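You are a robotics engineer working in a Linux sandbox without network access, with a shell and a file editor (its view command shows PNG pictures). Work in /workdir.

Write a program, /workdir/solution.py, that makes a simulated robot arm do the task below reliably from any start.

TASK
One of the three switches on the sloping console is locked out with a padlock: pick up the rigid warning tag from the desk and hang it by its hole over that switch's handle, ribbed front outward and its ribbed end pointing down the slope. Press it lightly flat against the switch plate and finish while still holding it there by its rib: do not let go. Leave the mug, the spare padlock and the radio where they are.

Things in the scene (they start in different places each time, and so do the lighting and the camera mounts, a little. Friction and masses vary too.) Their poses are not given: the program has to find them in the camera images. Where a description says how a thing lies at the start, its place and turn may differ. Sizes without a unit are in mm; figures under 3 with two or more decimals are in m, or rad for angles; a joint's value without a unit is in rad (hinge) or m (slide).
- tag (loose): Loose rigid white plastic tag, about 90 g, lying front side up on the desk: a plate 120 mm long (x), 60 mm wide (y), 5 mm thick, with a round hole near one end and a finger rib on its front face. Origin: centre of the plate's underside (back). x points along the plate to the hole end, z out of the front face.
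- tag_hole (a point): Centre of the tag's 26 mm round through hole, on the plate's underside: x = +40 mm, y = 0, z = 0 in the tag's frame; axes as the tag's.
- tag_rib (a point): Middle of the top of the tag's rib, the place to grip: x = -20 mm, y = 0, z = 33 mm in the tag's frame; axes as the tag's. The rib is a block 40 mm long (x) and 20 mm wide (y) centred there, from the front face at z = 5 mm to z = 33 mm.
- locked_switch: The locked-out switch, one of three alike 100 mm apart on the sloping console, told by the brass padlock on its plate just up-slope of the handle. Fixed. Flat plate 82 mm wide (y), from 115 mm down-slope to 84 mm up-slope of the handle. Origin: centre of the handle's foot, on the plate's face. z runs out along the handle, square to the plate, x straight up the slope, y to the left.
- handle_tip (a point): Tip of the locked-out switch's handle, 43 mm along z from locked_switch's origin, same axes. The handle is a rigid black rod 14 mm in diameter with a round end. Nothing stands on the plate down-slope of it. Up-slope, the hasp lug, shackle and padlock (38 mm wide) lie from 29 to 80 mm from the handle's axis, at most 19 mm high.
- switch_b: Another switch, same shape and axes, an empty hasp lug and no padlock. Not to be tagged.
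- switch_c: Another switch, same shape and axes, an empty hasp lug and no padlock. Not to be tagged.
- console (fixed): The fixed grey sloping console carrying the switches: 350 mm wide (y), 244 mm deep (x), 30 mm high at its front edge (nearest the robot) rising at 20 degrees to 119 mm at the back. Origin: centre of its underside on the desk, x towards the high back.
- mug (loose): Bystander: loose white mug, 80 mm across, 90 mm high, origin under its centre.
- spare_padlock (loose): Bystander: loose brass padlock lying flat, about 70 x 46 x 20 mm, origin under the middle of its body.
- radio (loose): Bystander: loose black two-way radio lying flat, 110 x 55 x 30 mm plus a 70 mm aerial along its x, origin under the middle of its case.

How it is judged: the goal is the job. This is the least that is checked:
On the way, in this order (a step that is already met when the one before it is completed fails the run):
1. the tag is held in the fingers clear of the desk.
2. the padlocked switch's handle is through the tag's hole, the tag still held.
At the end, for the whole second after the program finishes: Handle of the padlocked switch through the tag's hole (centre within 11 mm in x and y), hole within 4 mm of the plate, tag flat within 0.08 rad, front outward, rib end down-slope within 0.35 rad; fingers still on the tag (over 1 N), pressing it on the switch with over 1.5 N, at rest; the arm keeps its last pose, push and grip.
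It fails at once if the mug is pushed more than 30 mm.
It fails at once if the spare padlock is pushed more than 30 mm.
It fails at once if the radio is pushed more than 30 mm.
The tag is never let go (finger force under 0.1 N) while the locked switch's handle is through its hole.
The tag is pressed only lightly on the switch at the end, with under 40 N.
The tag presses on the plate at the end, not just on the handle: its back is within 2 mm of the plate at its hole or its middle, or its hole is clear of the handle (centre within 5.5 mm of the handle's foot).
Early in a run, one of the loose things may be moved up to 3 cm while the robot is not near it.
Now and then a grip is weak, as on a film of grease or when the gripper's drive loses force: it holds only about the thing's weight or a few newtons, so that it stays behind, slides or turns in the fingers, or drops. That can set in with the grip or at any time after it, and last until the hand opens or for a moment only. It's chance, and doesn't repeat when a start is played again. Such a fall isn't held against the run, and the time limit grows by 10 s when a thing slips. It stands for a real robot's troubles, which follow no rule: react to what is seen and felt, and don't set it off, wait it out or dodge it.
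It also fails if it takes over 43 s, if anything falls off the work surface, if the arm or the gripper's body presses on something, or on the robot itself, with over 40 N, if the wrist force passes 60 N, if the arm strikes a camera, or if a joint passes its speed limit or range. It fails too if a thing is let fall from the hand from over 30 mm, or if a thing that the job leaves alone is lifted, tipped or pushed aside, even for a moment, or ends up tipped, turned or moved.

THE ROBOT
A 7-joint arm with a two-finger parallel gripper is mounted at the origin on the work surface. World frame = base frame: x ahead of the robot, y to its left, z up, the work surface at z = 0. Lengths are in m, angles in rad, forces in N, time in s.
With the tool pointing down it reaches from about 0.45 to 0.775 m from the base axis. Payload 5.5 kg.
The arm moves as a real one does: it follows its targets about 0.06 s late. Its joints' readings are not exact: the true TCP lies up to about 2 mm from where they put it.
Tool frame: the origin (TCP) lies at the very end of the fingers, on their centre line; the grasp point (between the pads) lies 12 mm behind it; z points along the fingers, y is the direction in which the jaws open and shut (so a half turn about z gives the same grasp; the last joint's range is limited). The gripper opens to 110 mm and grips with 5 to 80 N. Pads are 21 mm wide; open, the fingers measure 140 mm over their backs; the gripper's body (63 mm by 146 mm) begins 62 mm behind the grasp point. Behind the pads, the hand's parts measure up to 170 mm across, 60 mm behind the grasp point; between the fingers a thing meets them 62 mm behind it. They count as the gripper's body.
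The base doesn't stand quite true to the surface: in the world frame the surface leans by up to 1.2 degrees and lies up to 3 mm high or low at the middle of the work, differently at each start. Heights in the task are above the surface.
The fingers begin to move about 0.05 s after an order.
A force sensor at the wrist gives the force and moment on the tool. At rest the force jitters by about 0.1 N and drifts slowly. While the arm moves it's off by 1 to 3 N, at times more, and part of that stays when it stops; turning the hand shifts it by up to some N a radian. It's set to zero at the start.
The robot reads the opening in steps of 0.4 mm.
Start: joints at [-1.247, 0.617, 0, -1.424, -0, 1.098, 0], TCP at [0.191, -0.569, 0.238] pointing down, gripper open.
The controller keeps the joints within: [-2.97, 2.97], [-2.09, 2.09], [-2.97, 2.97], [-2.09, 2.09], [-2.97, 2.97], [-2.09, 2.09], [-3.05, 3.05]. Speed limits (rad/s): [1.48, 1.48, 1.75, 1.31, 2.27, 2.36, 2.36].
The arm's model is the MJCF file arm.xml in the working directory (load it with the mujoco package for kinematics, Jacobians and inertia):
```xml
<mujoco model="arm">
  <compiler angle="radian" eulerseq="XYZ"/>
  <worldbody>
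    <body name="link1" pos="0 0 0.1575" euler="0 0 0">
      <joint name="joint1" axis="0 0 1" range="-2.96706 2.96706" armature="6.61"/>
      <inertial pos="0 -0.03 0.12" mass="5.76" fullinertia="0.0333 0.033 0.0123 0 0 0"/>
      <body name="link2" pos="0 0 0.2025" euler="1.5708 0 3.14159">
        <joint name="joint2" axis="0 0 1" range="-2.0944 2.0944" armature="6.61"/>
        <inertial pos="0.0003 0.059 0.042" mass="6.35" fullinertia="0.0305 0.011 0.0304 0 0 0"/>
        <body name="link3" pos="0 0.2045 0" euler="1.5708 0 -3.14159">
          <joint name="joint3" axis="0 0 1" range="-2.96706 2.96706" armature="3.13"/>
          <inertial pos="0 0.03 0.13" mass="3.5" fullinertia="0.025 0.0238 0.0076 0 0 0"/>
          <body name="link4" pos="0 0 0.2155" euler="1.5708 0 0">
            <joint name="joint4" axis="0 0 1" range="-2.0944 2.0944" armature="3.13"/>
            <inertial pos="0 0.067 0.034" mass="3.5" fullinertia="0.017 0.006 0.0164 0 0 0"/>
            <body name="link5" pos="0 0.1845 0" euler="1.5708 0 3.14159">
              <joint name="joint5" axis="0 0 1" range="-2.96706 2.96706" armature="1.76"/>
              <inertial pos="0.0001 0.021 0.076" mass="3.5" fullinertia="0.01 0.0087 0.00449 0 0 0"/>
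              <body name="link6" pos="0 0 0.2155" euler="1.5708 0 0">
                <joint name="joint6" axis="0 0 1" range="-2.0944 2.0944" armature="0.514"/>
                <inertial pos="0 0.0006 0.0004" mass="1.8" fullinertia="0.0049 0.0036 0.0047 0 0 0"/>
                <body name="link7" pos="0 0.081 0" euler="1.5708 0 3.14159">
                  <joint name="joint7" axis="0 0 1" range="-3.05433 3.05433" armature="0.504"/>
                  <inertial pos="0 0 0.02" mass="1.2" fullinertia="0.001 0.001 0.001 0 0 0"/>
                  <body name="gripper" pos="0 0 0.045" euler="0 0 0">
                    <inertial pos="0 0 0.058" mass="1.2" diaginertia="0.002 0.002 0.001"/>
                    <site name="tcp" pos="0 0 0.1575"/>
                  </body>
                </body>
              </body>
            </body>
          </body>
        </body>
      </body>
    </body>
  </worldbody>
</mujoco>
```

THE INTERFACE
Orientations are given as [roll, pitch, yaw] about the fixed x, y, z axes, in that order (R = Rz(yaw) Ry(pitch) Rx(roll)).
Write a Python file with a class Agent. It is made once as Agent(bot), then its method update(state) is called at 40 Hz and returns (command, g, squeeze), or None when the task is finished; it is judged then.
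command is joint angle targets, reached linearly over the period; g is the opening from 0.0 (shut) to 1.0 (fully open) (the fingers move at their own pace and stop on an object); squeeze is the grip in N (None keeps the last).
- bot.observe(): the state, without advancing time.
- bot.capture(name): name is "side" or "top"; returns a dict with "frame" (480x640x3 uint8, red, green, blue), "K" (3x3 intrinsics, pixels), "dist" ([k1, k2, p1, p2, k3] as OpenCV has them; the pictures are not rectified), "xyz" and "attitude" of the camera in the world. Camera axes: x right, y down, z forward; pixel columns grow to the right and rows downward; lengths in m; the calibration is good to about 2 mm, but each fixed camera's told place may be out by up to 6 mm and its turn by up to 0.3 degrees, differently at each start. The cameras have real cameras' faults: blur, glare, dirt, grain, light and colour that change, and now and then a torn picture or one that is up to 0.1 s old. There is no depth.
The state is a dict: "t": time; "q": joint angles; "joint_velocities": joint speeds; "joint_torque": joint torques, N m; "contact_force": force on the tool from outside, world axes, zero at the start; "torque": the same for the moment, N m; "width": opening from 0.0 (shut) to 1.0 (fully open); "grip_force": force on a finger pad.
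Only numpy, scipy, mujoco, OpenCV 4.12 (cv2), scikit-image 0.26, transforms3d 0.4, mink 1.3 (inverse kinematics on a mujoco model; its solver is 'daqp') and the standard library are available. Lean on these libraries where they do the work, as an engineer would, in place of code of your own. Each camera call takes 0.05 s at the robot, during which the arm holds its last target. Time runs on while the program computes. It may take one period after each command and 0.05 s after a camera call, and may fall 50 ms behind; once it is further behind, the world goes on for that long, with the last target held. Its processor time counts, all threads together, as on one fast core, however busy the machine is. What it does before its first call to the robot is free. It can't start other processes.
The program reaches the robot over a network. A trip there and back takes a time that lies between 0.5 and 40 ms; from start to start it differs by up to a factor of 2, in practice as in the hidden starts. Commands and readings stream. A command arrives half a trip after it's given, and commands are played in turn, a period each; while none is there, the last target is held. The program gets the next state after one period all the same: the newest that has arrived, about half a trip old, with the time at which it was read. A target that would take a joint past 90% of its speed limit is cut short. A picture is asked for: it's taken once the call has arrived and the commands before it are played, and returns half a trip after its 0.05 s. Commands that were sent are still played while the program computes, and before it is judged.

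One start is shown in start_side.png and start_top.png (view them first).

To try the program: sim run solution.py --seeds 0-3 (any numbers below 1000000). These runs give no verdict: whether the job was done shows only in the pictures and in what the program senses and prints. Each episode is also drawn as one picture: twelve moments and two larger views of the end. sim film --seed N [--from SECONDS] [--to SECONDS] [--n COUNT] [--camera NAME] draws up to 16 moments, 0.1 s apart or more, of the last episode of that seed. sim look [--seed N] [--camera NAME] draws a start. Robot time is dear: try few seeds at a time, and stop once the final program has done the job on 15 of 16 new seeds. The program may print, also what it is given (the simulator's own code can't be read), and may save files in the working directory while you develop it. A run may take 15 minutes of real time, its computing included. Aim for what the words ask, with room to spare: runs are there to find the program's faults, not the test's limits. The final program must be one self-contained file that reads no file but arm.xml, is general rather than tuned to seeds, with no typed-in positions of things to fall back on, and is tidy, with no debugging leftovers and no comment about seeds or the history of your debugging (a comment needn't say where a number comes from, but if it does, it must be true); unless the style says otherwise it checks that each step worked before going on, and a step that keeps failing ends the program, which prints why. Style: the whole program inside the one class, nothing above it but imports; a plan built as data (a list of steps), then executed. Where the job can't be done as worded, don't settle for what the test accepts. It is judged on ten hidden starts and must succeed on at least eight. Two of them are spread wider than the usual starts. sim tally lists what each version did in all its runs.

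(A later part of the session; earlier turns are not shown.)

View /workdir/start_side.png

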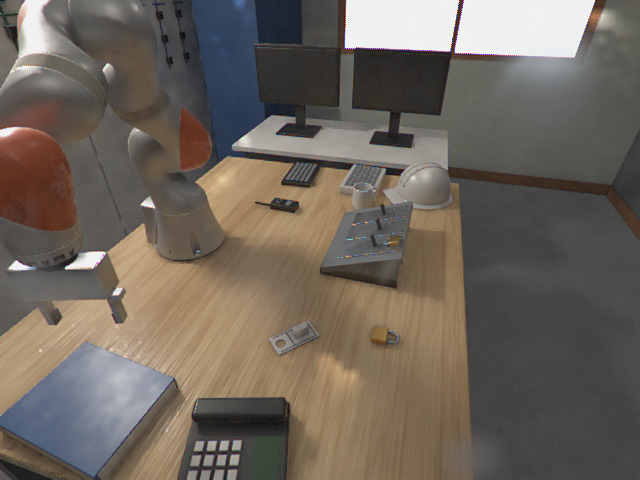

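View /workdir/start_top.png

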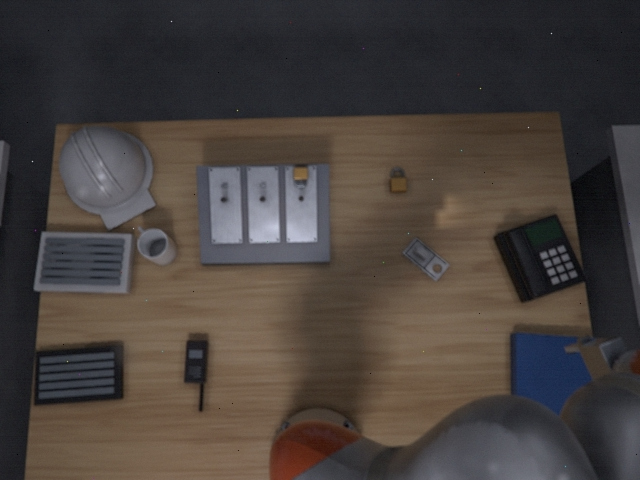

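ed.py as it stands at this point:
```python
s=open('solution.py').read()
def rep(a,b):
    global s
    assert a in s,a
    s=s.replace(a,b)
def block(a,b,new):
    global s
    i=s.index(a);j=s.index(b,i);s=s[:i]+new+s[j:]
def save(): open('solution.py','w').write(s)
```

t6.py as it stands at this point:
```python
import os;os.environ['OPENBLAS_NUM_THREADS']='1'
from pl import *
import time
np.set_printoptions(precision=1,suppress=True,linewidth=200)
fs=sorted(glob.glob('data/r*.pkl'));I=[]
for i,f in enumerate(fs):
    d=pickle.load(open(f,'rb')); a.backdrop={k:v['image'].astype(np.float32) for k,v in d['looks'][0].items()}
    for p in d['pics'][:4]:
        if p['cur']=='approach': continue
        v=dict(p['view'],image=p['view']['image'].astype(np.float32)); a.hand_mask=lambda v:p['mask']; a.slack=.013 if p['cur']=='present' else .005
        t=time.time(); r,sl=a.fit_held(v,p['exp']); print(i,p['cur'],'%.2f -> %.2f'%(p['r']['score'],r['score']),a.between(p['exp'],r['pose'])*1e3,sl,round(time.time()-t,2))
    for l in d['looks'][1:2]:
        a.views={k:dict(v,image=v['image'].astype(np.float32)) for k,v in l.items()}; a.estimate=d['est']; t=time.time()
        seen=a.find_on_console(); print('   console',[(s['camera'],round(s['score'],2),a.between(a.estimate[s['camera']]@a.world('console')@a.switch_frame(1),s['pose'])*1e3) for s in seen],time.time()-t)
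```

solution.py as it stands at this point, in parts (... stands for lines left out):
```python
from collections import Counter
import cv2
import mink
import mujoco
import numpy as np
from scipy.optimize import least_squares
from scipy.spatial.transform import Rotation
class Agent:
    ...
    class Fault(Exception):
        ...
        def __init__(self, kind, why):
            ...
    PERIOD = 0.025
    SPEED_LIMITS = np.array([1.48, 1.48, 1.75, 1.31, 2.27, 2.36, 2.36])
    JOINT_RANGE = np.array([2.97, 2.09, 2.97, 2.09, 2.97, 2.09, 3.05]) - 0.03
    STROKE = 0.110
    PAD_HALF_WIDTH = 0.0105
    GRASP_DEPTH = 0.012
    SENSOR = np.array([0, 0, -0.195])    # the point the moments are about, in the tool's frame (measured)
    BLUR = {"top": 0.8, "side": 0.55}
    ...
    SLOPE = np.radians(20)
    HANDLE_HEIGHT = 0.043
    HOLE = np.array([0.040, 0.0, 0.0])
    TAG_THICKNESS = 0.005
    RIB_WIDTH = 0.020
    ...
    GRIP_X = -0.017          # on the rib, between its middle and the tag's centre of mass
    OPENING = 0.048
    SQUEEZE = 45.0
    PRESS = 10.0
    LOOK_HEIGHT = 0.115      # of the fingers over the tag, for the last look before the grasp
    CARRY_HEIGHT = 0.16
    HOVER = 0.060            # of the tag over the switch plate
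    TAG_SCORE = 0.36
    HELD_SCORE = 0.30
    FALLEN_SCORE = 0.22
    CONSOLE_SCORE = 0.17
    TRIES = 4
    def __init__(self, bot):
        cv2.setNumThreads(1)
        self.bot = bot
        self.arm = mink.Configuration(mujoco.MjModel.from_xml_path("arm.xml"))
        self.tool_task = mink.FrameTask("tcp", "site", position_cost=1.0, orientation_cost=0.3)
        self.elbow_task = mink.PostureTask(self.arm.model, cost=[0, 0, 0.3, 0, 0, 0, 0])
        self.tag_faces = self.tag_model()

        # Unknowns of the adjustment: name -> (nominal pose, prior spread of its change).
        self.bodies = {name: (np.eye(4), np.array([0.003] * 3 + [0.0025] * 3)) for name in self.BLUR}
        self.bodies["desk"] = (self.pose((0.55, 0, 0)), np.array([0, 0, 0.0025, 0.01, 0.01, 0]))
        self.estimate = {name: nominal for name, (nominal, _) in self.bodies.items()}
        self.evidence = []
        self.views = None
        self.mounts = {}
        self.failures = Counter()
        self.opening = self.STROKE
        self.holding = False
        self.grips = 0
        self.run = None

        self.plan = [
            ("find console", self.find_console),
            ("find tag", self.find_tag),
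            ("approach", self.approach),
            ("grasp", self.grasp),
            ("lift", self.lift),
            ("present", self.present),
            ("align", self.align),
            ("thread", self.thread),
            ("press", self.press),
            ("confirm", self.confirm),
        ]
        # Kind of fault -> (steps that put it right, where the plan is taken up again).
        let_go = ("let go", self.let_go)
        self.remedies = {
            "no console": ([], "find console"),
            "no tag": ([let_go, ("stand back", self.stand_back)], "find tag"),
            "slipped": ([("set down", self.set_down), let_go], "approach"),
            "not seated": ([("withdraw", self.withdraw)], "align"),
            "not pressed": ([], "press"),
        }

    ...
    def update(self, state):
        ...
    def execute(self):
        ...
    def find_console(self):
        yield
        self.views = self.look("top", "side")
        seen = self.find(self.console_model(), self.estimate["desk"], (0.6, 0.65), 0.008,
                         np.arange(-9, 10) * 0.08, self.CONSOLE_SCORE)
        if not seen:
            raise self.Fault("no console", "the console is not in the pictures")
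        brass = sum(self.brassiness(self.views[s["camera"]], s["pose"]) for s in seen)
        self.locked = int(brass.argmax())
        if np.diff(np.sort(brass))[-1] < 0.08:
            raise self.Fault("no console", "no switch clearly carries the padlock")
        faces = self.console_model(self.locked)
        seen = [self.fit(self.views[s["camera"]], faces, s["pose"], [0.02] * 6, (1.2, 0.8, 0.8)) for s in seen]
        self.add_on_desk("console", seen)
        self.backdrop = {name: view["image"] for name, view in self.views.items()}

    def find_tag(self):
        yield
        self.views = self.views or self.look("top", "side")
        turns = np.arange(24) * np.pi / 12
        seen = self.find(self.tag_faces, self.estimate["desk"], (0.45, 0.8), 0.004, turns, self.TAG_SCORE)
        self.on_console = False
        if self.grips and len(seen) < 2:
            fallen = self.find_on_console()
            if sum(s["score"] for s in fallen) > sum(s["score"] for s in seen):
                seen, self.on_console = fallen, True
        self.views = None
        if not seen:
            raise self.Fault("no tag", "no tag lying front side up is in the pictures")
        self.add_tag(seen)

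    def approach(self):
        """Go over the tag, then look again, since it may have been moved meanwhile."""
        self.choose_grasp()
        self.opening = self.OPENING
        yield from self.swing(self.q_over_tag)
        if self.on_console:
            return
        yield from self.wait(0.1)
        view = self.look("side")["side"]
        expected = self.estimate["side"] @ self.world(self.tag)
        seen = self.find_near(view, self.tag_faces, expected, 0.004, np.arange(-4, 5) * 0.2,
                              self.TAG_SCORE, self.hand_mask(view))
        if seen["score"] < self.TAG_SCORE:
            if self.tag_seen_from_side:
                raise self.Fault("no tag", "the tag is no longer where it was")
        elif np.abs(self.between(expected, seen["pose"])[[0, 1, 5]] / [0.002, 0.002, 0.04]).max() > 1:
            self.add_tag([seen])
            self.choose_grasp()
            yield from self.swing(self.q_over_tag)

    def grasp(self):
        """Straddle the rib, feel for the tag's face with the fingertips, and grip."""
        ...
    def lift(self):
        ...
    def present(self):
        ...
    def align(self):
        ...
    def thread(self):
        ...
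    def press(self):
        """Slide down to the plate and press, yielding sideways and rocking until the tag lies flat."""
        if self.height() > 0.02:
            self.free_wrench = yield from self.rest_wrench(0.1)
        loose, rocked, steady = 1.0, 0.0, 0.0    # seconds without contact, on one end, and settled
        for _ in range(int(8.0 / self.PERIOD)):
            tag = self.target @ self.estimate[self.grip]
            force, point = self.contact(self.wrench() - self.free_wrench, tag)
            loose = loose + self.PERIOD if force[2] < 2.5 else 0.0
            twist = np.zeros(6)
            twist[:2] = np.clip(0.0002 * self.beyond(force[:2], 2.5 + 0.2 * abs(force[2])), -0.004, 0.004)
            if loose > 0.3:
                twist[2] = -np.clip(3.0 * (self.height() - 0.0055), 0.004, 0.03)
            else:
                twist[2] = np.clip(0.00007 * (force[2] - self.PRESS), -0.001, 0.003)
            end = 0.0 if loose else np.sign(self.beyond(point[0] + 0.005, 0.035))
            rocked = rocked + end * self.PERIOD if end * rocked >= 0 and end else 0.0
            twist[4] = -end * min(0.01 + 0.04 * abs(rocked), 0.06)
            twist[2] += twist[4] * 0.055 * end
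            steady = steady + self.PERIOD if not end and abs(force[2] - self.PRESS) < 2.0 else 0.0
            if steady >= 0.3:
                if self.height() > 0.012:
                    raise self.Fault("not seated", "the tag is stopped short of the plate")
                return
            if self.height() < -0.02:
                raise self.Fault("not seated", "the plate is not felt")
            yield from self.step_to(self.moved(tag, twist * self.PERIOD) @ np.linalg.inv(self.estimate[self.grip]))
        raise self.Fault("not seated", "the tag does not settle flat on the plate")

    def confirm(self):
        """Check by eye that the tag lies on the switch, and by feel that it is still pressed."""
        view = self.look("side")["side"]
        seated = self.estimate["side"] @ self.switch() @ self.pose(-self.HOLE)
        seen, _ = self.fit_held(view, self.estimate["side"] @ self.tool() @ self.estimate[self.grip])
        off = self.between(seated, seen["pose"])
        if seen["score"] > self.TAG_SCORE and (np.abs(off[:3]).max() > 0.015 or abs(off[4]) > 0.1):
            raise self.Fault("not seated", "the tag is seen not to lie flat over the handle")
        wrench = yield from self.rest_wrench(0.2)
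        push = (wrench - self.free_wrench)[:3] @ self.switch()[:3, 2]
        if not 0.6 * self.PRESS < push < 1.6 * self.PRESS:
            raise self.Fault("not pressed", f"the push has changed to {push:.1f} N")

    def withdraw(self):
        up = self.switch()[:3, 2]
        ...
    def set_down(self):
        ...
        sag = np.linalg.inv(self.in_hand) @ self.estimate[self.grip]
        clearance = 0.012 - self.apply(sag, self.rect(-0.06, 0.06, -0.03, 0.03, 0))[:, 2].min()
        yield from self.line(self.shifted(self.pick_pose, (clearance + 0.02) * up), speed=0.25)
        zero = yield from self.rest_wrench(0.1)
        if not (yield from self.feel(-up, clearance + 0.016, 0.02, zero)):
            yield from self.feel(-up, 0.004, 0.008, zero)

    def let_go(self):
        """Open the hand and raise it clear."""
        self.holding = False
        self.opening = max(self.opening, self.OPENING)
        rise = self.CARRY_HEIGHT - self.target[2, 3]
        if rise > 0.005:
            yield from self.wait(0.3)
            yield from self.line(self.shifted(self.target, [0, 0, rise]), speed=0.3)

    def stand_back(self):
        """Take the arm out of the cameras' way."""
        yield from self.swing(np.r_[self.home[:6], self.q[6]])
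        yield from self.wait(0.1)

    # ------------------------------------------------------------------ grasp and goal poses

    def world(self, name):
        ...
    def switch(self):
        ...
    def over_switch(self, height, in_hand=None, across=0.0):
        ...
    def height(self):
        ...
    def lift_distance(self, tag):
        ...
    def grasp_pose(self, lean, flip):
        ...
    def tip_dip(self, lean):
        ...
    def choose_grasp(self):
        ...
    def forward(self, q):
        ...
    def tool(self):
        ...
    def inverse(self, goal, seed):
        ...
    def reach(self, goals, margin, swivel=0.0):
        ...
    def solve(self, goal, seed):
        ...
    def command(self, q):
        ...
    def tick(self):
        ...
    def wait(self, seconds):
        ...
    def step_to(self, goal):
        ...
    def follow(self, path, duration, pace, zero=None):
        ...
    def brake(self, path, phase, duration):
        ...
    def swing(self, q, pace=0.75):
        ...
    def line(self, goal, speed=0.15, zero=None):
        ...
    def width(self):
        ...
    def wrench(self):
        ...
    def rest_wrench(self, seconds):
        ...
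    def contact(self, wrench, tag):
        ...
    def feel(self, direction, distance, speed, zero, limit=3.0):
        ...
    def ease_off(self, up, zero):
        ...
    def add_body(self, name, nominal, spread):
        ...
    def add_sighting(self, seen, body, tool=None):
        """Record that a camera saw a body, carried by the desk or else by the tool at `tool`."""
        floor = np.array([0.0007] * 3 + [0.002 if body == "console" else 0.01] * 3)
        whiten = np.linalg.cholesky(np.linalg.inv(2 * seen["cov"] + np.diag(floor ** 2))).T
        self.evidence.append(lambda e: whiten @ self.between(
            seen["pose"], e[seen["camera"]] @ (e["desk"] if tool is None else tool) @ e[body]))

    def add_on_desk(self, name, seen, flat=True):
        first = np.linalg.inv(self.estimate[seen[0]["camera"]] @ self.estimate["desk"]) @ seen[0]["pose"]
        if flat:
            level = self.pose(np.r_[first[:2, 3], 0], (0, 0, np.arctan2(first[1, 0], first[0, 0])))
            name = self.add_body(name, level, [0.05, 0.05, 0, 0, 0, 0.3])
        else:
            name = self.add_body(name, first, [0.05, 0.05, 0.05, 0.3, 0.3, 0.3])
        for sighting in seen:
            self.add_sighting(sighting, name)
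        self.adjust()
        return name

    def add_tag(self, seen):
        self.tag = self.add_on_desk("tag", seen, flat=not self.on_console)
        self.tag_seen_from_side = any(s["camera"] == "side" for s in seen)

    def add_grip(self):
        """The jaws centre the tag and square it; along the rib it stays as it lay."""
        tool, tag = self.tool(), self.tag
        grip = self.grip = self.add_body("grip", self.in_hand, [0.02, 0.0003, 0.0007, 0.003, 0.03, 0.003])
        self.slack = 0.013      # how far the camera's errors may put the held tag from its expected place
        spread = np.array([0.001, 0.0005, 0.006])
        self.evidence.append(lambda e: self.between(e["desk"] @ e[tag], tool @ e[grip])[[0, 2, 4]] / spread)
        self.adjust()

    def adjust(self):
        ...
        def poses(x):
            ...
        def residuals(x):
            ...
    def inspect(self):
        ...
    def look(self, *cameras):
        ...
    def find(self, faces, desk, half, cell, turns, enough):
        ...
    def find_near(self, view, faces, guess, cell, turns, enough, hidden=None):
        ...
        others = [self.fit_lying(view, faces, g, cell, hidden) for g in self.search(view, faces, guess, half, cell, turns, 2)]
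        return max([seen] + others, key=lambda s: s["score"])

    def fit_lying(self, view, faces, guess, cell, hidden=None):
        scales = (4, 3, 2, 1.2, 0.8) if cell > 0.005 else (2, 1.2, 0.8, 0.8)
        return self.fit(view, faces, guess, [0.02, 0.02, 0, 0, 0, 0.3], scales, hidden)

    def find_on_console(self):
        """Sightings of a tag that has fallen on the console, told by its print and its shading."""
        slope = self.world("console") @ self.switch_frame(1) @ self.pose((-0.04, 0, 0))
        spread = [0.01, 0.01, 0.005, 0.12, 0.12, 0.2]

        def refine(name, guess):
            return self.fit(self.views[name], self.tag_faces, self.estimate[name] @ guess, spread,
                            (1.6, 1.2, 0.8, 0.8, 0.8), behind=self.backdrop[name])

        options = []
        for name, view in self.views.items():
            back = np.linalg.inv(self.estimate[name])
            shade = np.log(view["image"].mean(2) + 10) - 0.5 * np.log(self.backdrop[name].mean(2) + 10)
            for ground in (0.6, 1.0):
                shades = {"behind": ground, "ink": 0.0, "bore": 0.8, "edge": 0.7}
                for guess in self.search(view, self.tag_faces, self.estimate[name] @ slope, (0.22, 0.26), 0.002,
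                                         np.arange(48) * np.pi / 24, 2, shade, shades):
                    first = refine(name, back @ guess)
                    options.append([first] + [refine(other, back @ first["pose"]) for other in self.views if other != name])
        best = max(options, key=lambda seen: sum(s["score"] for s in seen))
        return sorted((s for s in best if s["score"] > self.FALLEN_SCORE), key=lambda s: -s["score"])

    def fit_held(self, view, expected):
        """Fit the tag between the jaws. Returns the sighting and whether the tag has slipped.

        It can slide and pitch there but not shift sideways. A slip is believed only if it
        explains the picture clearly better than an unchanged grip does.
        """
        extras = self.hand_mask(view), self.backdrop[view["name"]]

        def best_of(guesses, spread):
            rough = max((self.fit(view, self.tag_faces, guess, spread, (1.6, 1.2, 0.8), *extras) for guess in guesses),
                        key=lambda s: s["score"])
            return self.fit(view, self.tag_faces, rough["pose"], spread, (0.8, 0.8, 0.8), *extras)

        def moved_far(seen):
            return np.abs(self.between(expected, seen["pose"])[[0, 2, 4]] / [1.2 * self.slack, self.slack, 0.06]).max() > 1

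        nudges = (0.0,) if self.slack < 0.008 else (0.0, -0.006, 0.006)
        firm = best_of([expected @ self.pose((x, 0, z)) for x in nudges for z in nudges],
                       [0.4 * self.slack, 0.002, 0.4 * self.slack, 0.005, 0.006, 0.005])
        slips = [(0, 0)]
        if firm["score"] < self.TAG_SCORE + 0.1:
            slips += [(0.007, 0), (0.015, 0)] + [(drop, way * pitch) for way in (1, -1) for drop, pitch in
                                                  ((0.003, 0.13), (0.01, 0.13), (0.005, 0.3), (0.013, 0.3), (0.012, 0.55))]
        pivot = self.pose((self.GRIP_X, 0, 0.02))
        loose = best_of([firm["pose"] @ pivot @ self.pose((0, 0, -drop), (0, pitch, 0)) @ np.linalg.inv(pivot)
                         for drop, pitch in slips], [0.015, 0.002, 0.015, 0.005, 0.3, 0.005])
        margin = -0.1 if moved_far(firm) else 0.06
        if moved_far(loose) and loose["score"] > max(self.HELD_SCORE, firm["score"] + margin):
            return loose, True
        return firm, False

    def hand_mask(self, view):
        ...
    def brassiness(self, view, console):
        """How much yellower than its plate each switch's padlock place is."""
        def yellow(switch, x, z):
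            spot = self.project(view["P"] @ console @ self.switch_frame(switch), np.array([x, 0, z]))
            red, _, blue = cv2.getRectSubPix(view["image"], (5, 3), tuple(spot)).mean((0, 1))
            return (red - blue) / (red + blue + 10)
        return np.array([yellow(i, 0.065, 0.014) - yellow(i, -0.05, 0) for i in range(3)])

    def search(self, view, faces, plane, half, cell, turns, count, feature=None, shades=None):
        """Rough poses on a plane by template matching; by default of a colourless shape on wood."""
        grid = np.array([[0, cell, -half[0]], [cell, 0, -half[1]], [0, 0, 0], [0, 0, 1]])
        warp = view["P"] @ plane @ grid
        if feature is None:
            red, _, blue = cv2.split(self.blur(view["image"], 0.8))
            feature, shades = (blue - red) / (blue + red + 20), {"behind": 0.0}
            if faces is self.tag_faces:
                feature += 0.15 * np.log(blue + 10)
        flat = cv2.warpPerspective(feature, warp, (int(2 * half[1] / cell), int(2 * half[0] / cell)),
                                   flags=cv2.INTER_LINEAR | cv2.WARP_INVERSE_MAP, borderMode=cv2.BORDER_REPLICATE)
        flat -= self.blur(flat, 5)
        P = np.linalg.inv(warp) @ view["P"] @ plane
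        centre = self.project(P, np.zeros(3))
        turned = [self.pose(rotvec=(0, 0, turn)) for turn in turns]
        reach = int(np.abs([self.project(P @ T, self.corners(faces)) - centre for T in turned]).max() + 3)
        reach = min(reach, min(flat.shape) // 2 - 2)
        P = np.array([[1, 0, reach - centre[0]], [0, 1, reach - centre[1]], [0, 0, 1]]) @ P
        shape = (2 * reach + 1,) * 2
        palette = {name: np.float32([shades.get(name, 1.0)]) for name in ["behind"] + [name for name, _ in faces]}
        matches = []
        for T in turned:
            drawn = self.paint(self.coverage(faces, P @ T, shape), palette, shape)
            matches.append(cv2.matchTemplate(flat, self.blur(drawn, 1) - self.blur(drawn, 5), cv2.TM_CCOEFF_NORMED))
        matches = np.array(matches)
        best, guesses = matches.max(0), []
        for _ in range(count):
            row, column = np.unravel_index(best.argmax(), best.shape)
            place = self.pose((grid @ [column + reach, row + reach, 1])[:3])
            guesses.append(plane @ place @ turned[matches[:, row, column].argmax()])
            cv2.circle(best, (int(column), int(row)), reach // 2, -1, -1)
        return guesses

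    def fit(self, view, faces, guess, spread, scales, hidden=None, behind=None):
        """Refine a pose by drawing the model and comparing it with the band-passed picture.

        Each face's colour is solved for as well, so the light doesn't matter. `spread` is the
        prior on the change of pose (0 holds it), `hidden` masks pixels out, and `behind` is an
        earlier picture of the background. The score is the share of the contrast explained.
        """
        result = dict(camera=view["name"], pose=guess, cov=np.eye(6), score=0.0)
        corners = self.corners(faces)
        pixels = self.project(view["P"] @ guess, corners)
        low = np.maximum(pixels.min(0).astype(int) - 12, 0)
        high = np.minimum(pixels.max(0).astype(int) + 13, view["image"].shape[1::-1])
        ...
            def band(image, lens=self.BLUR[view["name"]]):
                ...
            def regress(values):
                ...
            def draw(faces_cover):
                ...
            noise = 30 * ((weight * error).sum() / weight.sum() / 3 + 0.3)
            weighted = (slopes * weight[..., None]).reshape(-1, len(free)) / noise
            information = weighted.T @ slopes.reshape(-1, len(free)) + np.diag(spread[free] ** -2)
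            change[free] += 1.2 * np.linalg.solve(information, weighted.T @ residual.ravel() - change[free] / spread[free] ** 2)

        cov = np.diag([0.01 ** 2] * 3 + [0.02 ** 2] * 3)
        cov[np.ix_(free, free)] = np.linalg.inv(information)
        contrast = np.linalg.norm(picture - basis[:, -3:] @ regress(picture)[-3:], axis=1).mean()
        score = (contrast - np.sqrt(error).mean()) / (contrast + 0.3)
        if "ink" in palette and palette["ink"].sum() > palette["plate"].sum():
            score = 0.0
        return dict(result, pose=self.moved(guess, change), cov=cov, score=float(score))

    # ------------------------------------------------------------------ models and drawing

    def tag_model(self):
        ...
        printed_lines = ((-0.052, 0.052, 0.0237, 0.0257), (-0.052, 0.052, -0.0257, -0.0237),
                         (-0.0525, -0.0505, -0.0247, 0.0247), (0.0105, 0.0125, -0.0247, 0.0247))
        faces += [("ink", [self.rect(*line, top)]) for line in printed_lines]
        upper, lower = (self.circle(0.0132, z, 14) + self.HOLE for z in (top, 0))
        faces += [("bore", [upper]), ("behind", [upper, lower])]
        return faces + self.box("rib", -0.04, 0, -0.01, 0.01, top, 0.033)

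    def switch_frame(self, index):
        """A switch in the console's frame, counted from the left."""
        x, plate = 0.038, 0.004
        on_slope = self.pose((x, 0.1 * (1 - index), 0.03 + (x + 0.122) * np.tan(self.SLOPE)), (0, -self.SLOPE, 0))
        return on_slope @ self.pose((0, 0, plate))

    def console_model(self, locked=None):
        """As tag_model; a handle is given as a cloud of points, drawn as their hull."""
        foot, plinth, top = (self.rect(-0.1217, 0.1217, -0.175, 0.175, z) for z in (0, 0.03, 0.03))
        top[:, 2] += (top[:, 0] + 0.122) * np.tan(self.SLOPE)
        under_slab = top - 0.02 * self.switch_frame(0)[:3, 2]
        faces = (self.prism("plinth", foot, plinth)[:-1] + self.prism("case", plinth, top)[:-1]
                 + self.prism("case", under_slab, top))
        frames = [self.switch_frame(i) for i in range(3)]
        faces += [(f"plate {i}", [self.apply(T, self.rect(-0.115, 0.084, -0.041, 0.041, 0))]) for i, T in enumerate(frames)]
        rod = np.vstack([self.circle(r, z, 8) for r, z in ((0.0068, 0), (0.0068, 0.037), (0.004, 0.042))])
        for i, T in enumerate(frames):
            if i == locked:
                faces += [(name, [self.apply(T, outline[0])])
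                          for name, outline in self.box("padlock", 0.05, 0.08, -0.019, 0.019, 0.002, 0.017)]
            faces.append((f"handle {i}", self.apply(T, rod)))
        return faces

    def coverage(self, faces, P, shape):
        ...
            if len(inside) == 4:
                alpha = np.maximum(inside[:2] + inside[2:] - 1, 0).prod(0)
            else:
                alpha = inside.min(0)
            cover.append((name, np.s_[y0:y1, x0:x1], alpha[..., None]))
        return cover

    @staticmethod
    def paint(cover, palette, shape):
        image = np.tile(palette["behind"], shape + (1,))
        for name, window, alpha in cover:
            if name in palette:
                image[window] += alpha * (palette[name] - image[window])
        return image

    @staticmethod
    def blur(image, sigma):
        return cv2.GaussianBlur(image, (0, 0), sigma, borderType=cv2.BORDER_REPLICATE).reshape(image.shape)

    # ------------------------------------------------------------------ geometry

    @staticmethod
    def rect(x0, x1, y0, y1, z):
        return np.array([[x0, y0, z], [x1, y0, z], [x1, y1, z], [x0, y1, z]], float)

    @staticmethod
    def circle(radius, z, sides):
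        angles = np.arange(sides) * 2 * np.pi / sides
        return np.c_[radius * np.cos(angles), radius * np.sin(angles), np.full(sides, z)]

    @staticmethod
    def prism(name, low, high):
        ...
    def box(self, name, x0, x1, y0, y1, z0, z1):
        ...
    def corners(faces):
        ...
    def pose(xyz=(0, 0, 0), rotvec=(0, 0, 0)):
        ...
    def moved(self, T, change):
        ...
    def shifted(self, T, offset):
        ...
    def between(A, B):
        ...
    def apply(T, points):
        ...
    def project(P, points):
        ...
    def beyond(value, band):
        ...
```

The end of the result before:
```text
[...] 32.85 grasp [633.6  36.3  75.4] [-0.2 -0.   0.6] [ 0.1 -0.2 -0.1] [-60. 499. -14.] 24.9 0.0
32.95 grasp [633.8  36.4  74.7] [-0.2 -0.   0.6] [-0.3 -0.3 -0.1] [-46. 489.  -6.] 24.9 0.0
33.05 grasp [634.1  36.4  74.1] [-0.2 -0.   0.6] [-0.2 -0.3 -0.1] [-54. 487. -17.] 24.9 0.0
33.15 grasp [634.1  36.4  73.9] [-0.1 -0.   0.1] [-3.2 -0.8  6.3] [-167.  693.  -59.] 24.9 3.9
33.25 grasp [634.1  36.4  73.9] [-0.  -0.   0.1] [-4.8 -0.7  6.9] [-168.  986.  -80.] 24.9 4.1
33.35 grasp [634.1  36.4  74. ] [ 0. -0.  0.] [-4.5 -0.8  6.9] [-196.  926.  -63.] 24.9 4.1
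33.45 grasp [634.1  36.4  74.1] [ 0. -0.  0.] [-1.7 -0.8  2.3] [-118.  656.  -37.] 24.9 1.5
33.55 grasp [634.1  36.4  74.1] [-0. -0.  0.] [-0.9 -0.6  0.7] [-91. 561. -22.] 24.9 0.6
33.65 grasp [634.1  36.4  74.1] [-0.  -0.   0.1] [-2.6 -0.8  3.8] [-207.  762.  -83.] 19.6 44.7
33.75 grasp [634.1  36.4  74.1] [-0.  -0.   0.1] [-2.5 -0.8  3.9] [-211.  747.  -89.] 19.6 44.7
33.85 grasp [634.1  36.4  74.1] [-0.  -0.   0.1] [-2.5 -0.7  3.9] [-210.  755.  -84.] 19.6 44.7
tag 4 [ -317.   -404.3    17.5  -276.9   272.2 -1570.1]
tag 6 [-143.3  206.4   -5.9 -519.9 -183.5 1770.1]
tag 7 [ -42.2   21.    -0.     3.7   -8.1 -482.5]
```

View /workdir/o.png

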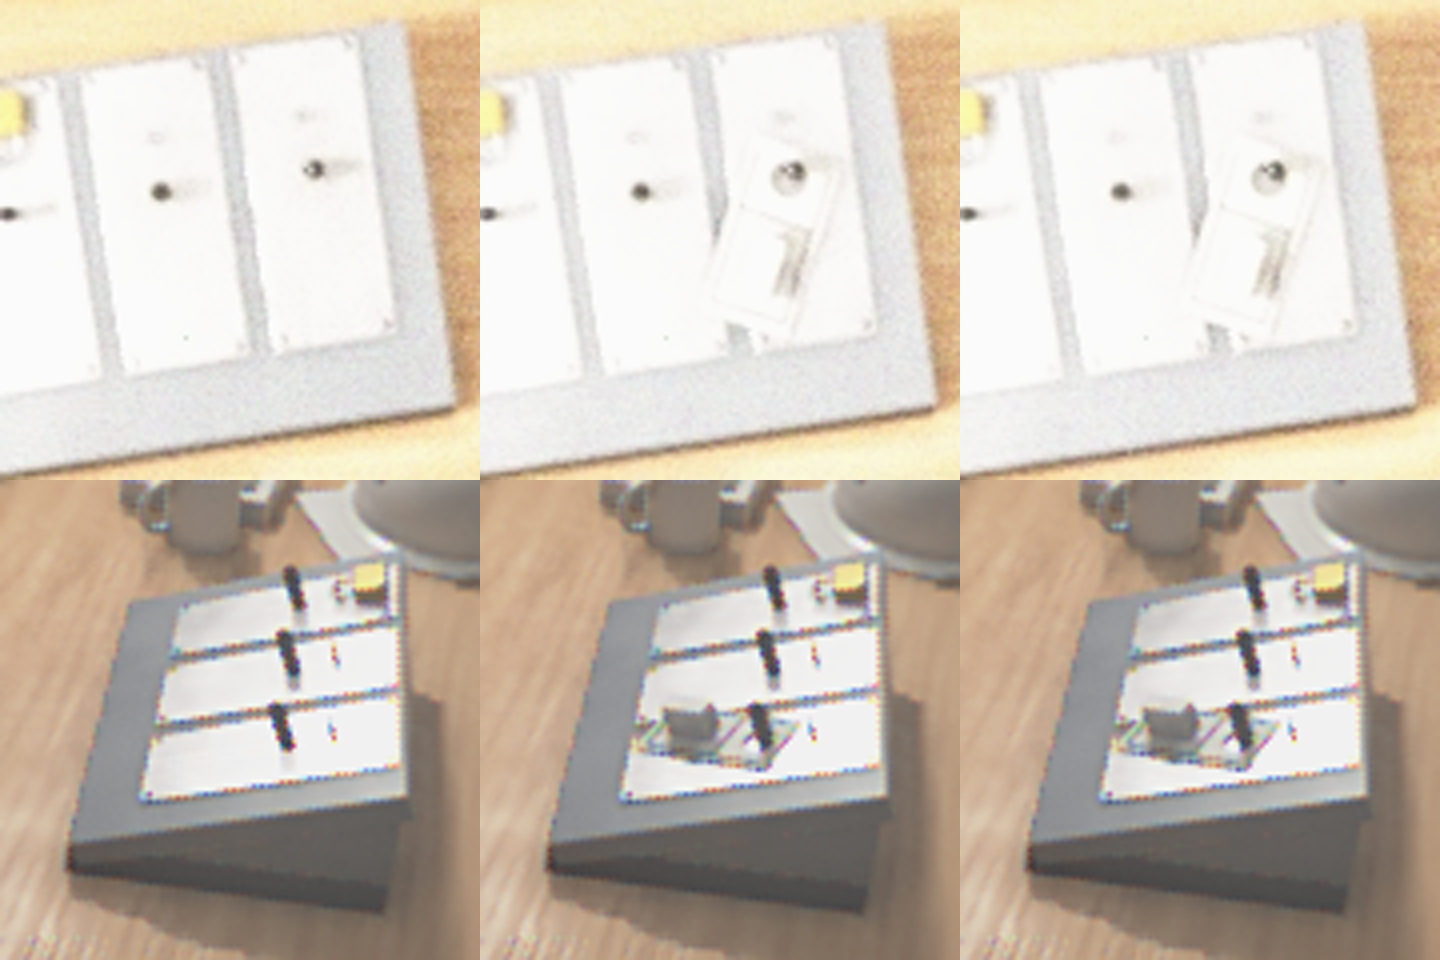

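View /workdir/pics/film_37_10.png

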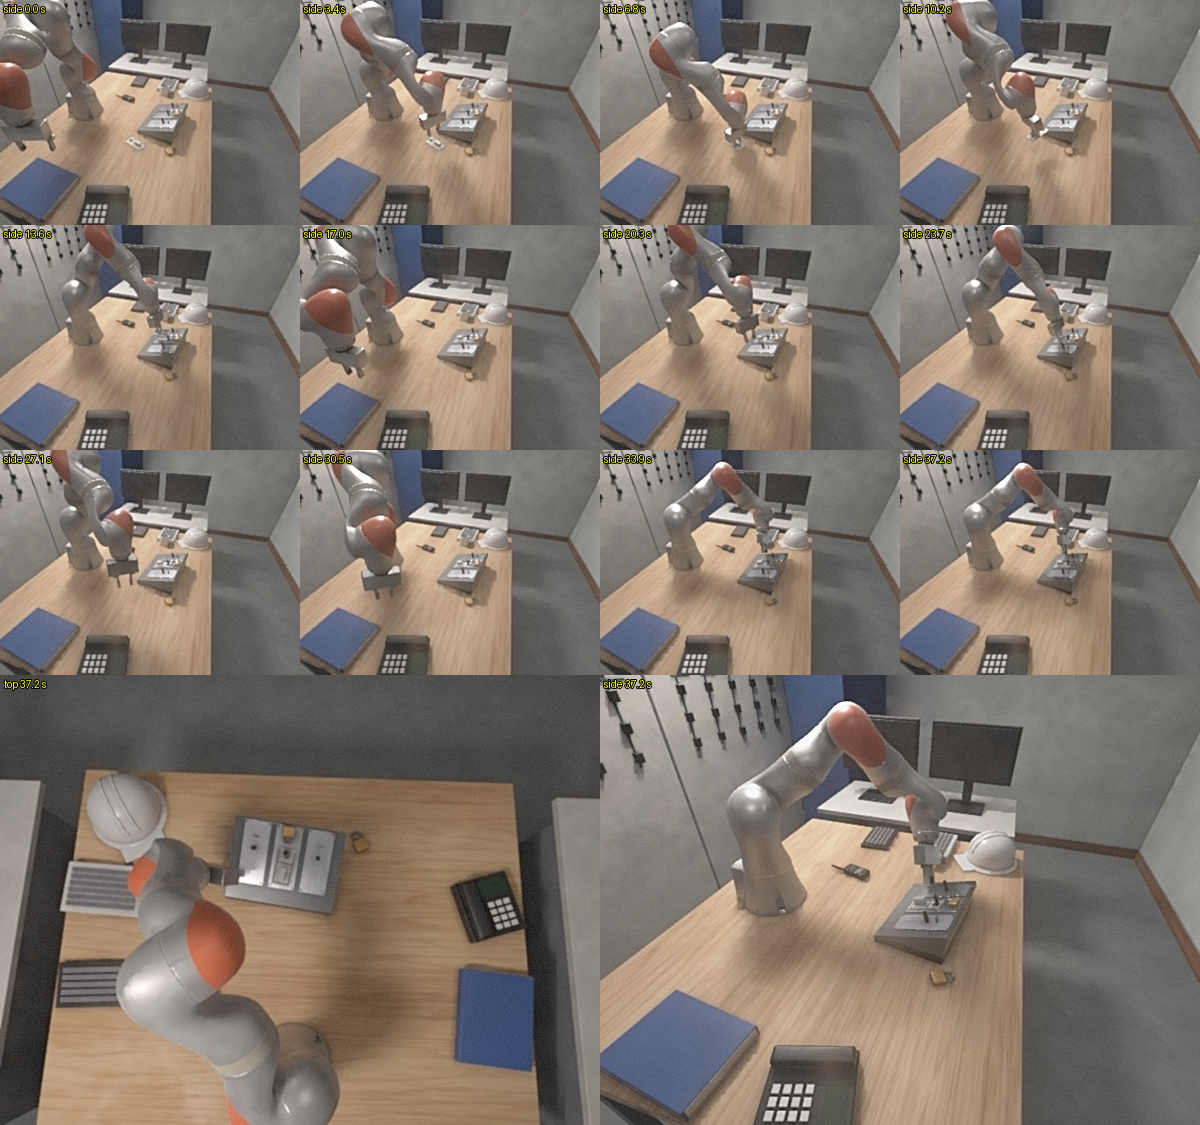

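```bash
cd /workdir; python3 - <<'E'
from ed import *
rep('''        contrast = np.linalg.norm(picture - basis[:, -3:] @ regress(picture)[-3:], axis=1).mean()
''','''        empty = band(ground, 0)
        contrast = np.linalg.norm(picture - empty @ np.linalg.lstsq(empty, picture, rcond=None)[0], axis=1).mean()
''')
rep("The score is the share of the contrast explained.","The score is the share of the contrast, beyond\n        what the background alone accounts for, that the model explains.")
block("    def find_on_console","    def fit_held",'''    def slope(self):
        return self.world("console") @ self.switch_frame(1) @ self.pose((-0.04, 0, 0))

    def find_on_console(self):
        """Sightings of a tag fallen on the console, and whether it lies flat there.

        It is sought where the picture has changed, by its print and shading.
        """
        def refine(name, guess, play):
            return self.fit(self.views[name], self.tag_faces, self.estimate[name] @ guess,
                            [0.01, 0.01, 0.06 * play, play, play, 0.2], (1.6, 1.2, 0.8, 0.8, 0.8), behind=self.backdrop[name])

        def in_both(name, guess, play):
            first = refine(name, guess, play)
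            place = np.linalg.inv(self.estimate[name]) @ first["pose"]
            return [first] + [refine(other, place, play) for other in self.views if other != name]

        def total(seen):
            return sum(max(s["score"], 0.0) for s in seen)

        options = []
        for name, view in self.views.items():
            now, before = (np.log(image.mean(2) + 10) for image in (view["image"], self.backdrop[name]))
            slope = self.estimate[name] @ self.slope()
            change = np.abs(self.blur(now - before, 1.0) - self.blur(now - before, 3.0))
            change, grid, _ = self.flatten(view, change, slope, (0.13, 0.19), 0.004)
            row, column = np.unravel_index(self.blur(change, 6).argmax(), change.shape)
            spot = slope @ self.pose((grid @ [column, row, 1])[:3])
            for ground in (0.6, 1.0):
                shades = {"behind": ground, "ink": 0.0, "bore": 0.8, "edge": 0.7}
                guesses = self.search(view, self.tag_faces, spot, (0.14, 0.14), 0.002, np.arange(48) * np.pi / 24, 2,
                                      now - 0.7 * before, shades)
                options += [(name, np.linalg.inv(self.estimate[name]) @ guess) for guess in guesses]
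        flat = max((in_both(name, guess, 0.02) for name, guess in options), key=total)
        propped = max((in_both(name, guess, 0.2) for name, guess in options), key=total)
        is_flat = total(propped) < total(flat) + 0.15
        seen = [s for s in (flat if is_flat else propped) if s["score"] > self.FALLEN_SCORE]
        return sorted(seen, key=lambda s: -s["score"]), is_flat

''')
block("    def search(","        if feature is None",'''    @staticmethod
    def flatten(view, image, plane, half, cell):
        """An image as laid on a plane, with the maps from its cells to the plane and to the pixels."""
        grid = np.array([[0, cell, -half[0]], [cell, 0, -half[1]], [0, 0, 0], [0, 0, 1]])
        warp = view["P"] @ plane @ grid
        flat = cv2.warpPerspective(image, warp, (int(2 * half[1] / cell), int(2 * half[0] / cell)),
                                   flags=cv2.INTER_LINEAR | cv2.WARP_INVERSE_MAP, borderMode=cv2.BORDER_REPLICATE)
        return flat, grid, warp

    def search(self, view, faces, plane, half, cell, turns, count, feature=None, shades=None):
        """Rough poses on a plane by template matching; by default of a colourless shape on wood."""
''')
block("        flat = cv2.warpPerspective(feature","        flat -= self.blur","        flat, grid, warp = self.flatten(view, feature, plane, half, cell)\n")
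block("        self.on_console = False\n","        self.views = None\n        if not seen",'''        self.on_console, flat = False, True
        if self.grips and len(seen) < 2:
            fallen, fallen_flat = self.find_on_console()
            if len(fallen) > len(seen) or (fallen and fallen[0]["score"] > seen[0]["score"] - 0.1):
                seen, flat, self.on_console = fallen, fallen_flat, True
''')
rep("        self.add_tag(seen)\n","        self.add_tag(seen, flat)\n")
block("    def add_on_desk","    def add_grip",'''    def add_lying(self, name, seen, support, spread):
        """Add a body near a supporting plane (given in the desk's frame), with its sightings."""
        first = np.linalg.inv(self.estimate[seen[0]["camera"]] @ self.estimate["desk"] @ support) @ seen[0]["pose"]
        level = self.pose(np.r_[first[:2, 3], 0], (0, 0, np.arctan2(first[1, 0], first[0, 0])))
        name = self.add_body(name, support @ level, [0.05, 0.05, *spread, 0.3])
        for sighting in seen:
            self.add_sighting(sighting, name)
        self.adjust()
        return name

    def add_tag(self, seen, flat=True):
        if self.on_console:
            support = np.linalg.inv(self.estimate["desk"]) @ self.slope()
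            self.tag = self.add_lying("tag", seen, support, [0.002, 0.01, 0.01] if flat else [0.02, 0.3, 0.3])
        else:
            self.tag = self.add_lying("tag", seen, np.eye(4), [0, 0, 0])
        self.tag_seen_from_side = any(s["camera"] == "side" for s in seen)

''')
rep('self.add_on_desk("console", seen)','self.add_lying("console", seen, np.eye(4), [0, 0, 0])')
block("    def let_go","    def stand_back",'''    def let_go(self):
        """Open the hand if anything is in it, and raise it clear."""
        self.holding = False
        if self.width() > 0.01:
            yield from self.line(self.moved(self.target, [0, 0, -0.002, 0, 0, 0]))
            self.opening = self.width() + 0.012
            yield from self.wait(0.3)
        rise = self.CARRY_HEIGHT - self.target[2, 3]
        if rise > 0.005:
            yield from self.line(self.shifted(self.target, [0, 0, rise]), speed=0.3)

''')
block("        if self.height() > 0.02:\n","            end = 0.0 if",'''        if self.height() > 0.026:
            self.free_wrench = yield from self.rest_wrench(0.1)
            yield from self.feel(-self.switch()[:3, 2], self.height() - 0.007, 0.015, self.free_wrench)
        light, rocked, steady = 1.0, 0.0, 0.0    # seconds with too little push, on one end, and settled
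        for _ in range(int(8.0 / self.PERIOD)):
            tag = self.target @ self.estimate[self.grip]
            force, point = self.contact(self.wrench() - self.free_wrench, tag)
            light = light + self.PERIOD if force[2] < self.PRESS - 3.0 else 0.0
            twist = np.zeros(6)
            twist[:2] = np.clip(0.0002 * self.beyond(force[:2], 2.5 + 0.2 * abs(force[2])), -0.004, 0.004)
            twist[2] = np.clip(0.00007 * (force[2] - self.PRESS), -0.001, 0.003)
            twist[2] -= np.clip(0.006 * (light - 0.3), 0.0, np.clip(self.height() - 0.003, 0.003, 0.008))
''')
rep("end = 0.0 if loose else","end = 0.0 if force[2] < 3.0 else")
rep('''                if self.height() > 0.012:
                    raise self.Fault("not seated", "the tag is stopped short of the plate")
''','')
rep('''            if self.height() < -0.02:
''','''            if self.height() > 0.026 and not light:
                raise self.Fault("not seated", "the tag is stopped short of the plate")
            if self.height() < -0.02:
''')
block('        view = self.look("side")["side"]\n        seated','        wrench = yield from self.rest_wrench(0.2)','''        view = self.look("side")["side"]
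        hole = np.linalg.inv(self.switch()) @ self.target @ self.estimate[self.grip] @ self.pose(self.HOLE)
        over_handle = self.estimate["side"] @ self.switch() @ self.pose(np.r_[hole[:2, 3], 0] - self.HOLE)
        faces = self.tag_faces + [("handle", self.rod(self.TAG_THICKNESS) + self.HOLE - np.r_[hole[:2, 3], 0])]
        seated = self.fit(view, faces, over_handle, [0.003, 0.002, 0.002, 0.005, 0.01, 0.005], (1.6, 1.2, 0.8, 0.8),
                          self.hand_mask(view), self.backdrop["side"])
        if hole[2, 3] > 0.01 or np.hypot(*hole[:2, 3]) > 0.009:
            # The hand isn't where it should be, so the tag has moved in it: only a clear view will do.
            held, _ = self.fit_held(view, self.estimate["side"] @ self.tool() @ self.estimate[self.grip])
            if seated["score"] < max(self.FALLEN_SCORE, held["score"] - 0.05):
                raise self.Fault("not seated", "the tag is not seen to lie flat over the handle")
        elif seated["score"] < self.FALLEN_SCORE:
            print("The last picture is unclear; the tag is seated by feel alone")
''')
rep('''        rod = np.vstack([self.circle(r, z, 8) for r, z in ((0.0068, 0), (0.0068, 0.037), (0.004, 0.042))])
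''','')
rep("self.apply(T, rod)))","self.apply(T, self.rod(0.0))))")
rep("    def switch_frame(",'''    def rod(self, foot):
        """A handle from `foot` upwards, as a cloud of points that is drawn as its hull."""
        return np.vstack([self.circle(r, z, 8) for r, z in ((0.0068, foot), (0.0068, 0.037), (0.004, 0.042))])

    def switch_frame(''')
rep('''"""As tag_model; a handle is given as a cloud of points, drawn as their hull."""''','''"""Faces as in tag_model, with the padlock if its switch is known."""''')
save()
s=open('t6.py').read()
s=s.replace("seen=a.find_on_console();","seen,fl=a.find_on_console();").replace("print('   console',","print('   console',fl,").replace("d['looks'][1:2]","d['looks'][1:]").replace("    d=pickle.load","    if i in (0,1,13,14,15,16,17): continue\n    d=pickle.load")
s=s.replace("        t=time.time(); r,sl","""        if p['cur']=='confirm':
            r=a.fit(v,a.tag_faces+[('handle',a.rod(.005)+a.HOLE)],p['sw']@a.pose(-a.HOLE),[0.003, 0.002, 0.002, 0.005, 0.01, 0.005], (1.6, 1.2, 0.8, 0.8),p['mask'],a.backdrop['side']); print('  seated %.2f'%r['score'],a.between(p['sw']@a.pose(-a.HOLE),r['pose'])*1e3)
        t=time.time(); r,sl""")
open('t6.py','w').write(s)
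E
python3 t6.py
```

```text
2 present 0.41 -> 0.60 [ 0.8  0.7 -3.4 -0.4  0.1  5.8] False 0.95
2 align 0.37 -> 0.64 [ 1.2 -1.9 -2.8 -0.4 -6.5  0.5] False 0.26
  seated 0.56 [-1.1  1.5  0.1  0.  -4.7 -0.1]
2 confirm 0.40 -> 0.44 [-0.2 -1.  -1.4 -0.3 -1.9 -0.8] False 1.15
3 present 0.37 -> 0.37 [ 4.5 -2.4  2.9 -5.4  0.5 -1.3] False 1.99
3 align 0.19 -> 0.43 [-1.3 -0.3  0.1 -0.8  1.6 -0.8] False 1.43
  seated 0.36 [-0.1 -0.5  0.2 -0.   2.  -1. ]
3 confirm 0.20 -> 0.23 [-0.4 -1.8  1.1  1.  -0.1  0.5] False 1.22
4 present 0.52 -> 0.60 [ 5.4  0.4  0.9 -1.3  6.2 -0.4] False 1.01
4 align 0.42 -> 0.65 [ 1.4 -2.1  0.5  0.9  8.4 -2.8] False 0.36
  seated 0.57 [ 0.2 -0.2  2.1  0.4  4.9 -1.2]
4 confirm 0.48 -> 0.47 [ 0.7 -0.2  0.2 -2.  -1.  -0.7] False 0.26
5 present 0.45 -> 0.55 [-2.8 -0.6 -0.6 -1.1  8.2 -0.4] False 1.05
5 align 0.22 -> 0.47 [ 1.1  0.  -0.4 -1.2  2.1 -1.7] False 0.36
  seated 0.39 [-0.6 -0.7 -0.6 -0.   1.1 -0.1]
5 confirm 0.29 -> 0.36 [-0.3 -0.1 -1.  -2.   1.7 -0.8] False 1.23
6 present 0.47 -> 0.58 [-0.9 -0.9  3.4  3.4  2.5 -1. ] False 0.94
6 align 0.28 -> 0.43 [ 1.8 -0.5 -0.4 -0.5  1.2 -1. ] False 1.44
  seated 0.33 [-0.4  0.5 -0.8 -0.6  7.5 -1.3]
6 confirm 0.28 -> 0.18 [-0.5  0.3 -0.4 -0.4 -0.6 -0. ] False 1.3
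7 present 0.42 -> 0.46 [ 2.2 -0.9  1.2 -0.9  8.4 -3.6] False 0.91
7 align 0.21 -> 0.39 [ 0.7 -1.2 -0.8 -0.3  1.3  1.1] False 1.19
  seated 0.30 [-0.7 -0.4 -0.1 -0.7  7.5 -1.1]
7 confirm 0.21 -> 0.26 [ 0.1 -0.5 -1.3 -1.3  5.  -1.8] False 1.2
8 present 0.30 -> 0.44 [ 2.3 -0.9 -0.5  1.6  1.8  3.4] False 1.95
8 align 0.30 -> 0.59 [ 0.2 -2.6 -1.8  0.9  4.5  1. ] False 0.2
  seated 0.35 [ 1.6  0.4  1.7  0.2 -5.4 -0.3]
8 confirm 0.36 -> 0.33 [-1.9 -0.2 -0.2 -0.2 -1.2 -1.4] False 0.84
9 present 0.33 -> 0.45 [-10.4  -2.4  -1.9   3.3   7.5   0.1] False 1.49
9 present 0.32 -> 0.47 [-9.5 -1.6 -2.1  4.   8.5 -1.6] False 0.78
   console True [] 4.633085489273071
10 present 0.57 -> 0.66 [ 5.8  0.2  4.1  0.9 -2.4 -0.8] False 0.73
   console True [('side', 0.55, array([ -46.8,  -90.4,   -0.1,  -15.2,    7.1, -166.7])), ('top', 0.24, array([ -45.3,  -90.9,    0. ,    4.6,    1.3, -177.7]))] 3.360305070877075
   console True [('side', 0.54, array([ -46.8,  -90.2,   -0.2,  -14.9,    7.4, -165.7])), ('top', 0.24, array([ -45.3,  -90.9,    0. ,    3.7,    1.6, -177.8]))] 3.748394727706909
   console True [('side', 0.54, array([ -46.8,  -90.2,   -0.3,  -15.2,    6.8, -163.3])), ('top', 0.24, array([ -45.3,  -90. ,   -0.1,   -4.2,    7.2, -190.8]))] 3.52142596244812
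   console True [('side', 0.54, array([ -46.8,  -90.2,   -0.2,  -14.3,    7.3, -166.3])), ('top', 0.24, array([ -45.4,  -90.8,    0.1,    6.2,    1.7, -178.5]))] 2.744018793106079
11 present 0.00 -> 0.50 [-6.6  0.4  6.3  1.   0.7  1.4] False 0.44
11 present 0.00 -> 0.47 [-7.   0.8  6.   0.3  2.3 -0.8] False 0.57
   console True [] 3.338524103164673
   console True [] 3.489882469177246
12 present 0.42 -> 0.60 [ 0.7  0.6 -3.   2.1  2.8  0.6] False 0.8
12 align 0.43 -> 0.63 [ 1.2 -1.8 -3.  -0.4 -5.3  1. ] False 0.23
   console True [] 4.455749750137329
   console True [] 5.211638689041138
18 present 0.43 -> 0.47 [-8.8 -0.3 -4.7  5.   1.8 -0.6] False 0.77
18 align 0.41 -> 0.46 [-0.7 -2.3 -0.1  4.6 -1.5 -0.2] False 0.22
  seated 0.31 [ 0.4 -0.9 -0.7  0.2 -4.9  0.3]
18 confirm 0.18 -> 0.26 [ 0.1 -0.8 -0.4  0.5 -2.3 -0.1] False 1.08
19 present 0.45 -> 0.45 [-10.2  -2.5  -1.7   2.6   7.8   0.5] False 1.54
19 align 0.35 -> 0.44 [-0.  -1.2 -0.4 -0.4 -1.5 -0.5] False 0.84
  seated 0.31 [-3.6 -1.3 -1.5  0.3 -0.  -0.5]
19 confirm 0.25 -> 0.29 [-0.2 -0.2 -0.6  0.6 -2.7  0.2] False 0.81
20 present 0.59 -> 0.65 [ 4.1 -0.9  2.7  0.1  2.7 -3.4] False 0.75
20 present 0.57 -> 0.66 [ 1.2  1.   0.6  2.   1.8 -1.8] False 0.7
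20 align 0.49 -> 0.57 [ 0.1  0.9  0.1 -0.1  0.1  0.1] False 0.21
   console True [('side', 0.45, array([ -43.4,  -78.8,   -0.8,   -3.8,    0.4, -463.3])), ('top', 0.36, array([ -41.7,  -78.9,    0. ,   11.3,   -0.5, -491.6]))] 4.295183897018433
   console True [('side', 0.45, array([ -43.4,  -78.6,   -0.9,   -5.5,    0.2, -465.2])), ('top', 0.36, array([ -41.5,  -78.5,    0. ,    8.8,    0.3, -508. ]))] 4.798497200012207
21 present 0.68 -> 0.67 [ 2.1 -0.3  4.8  8.5 -0.5 -0.3] False 0.68
21 align 0.48 -> 0.48 [-0.7 -0.7 -1.1  0.3  1.5 -0.5] False 0.21
  seated 0.64 [-0.3  0.1 -0.2 -0.1 -5.9 -1. ]
21 confirm 0.49 -> 0.58 [-0.1 -0.3 -1.2 -0.3 -4.1 -0.6] False 0.19
```

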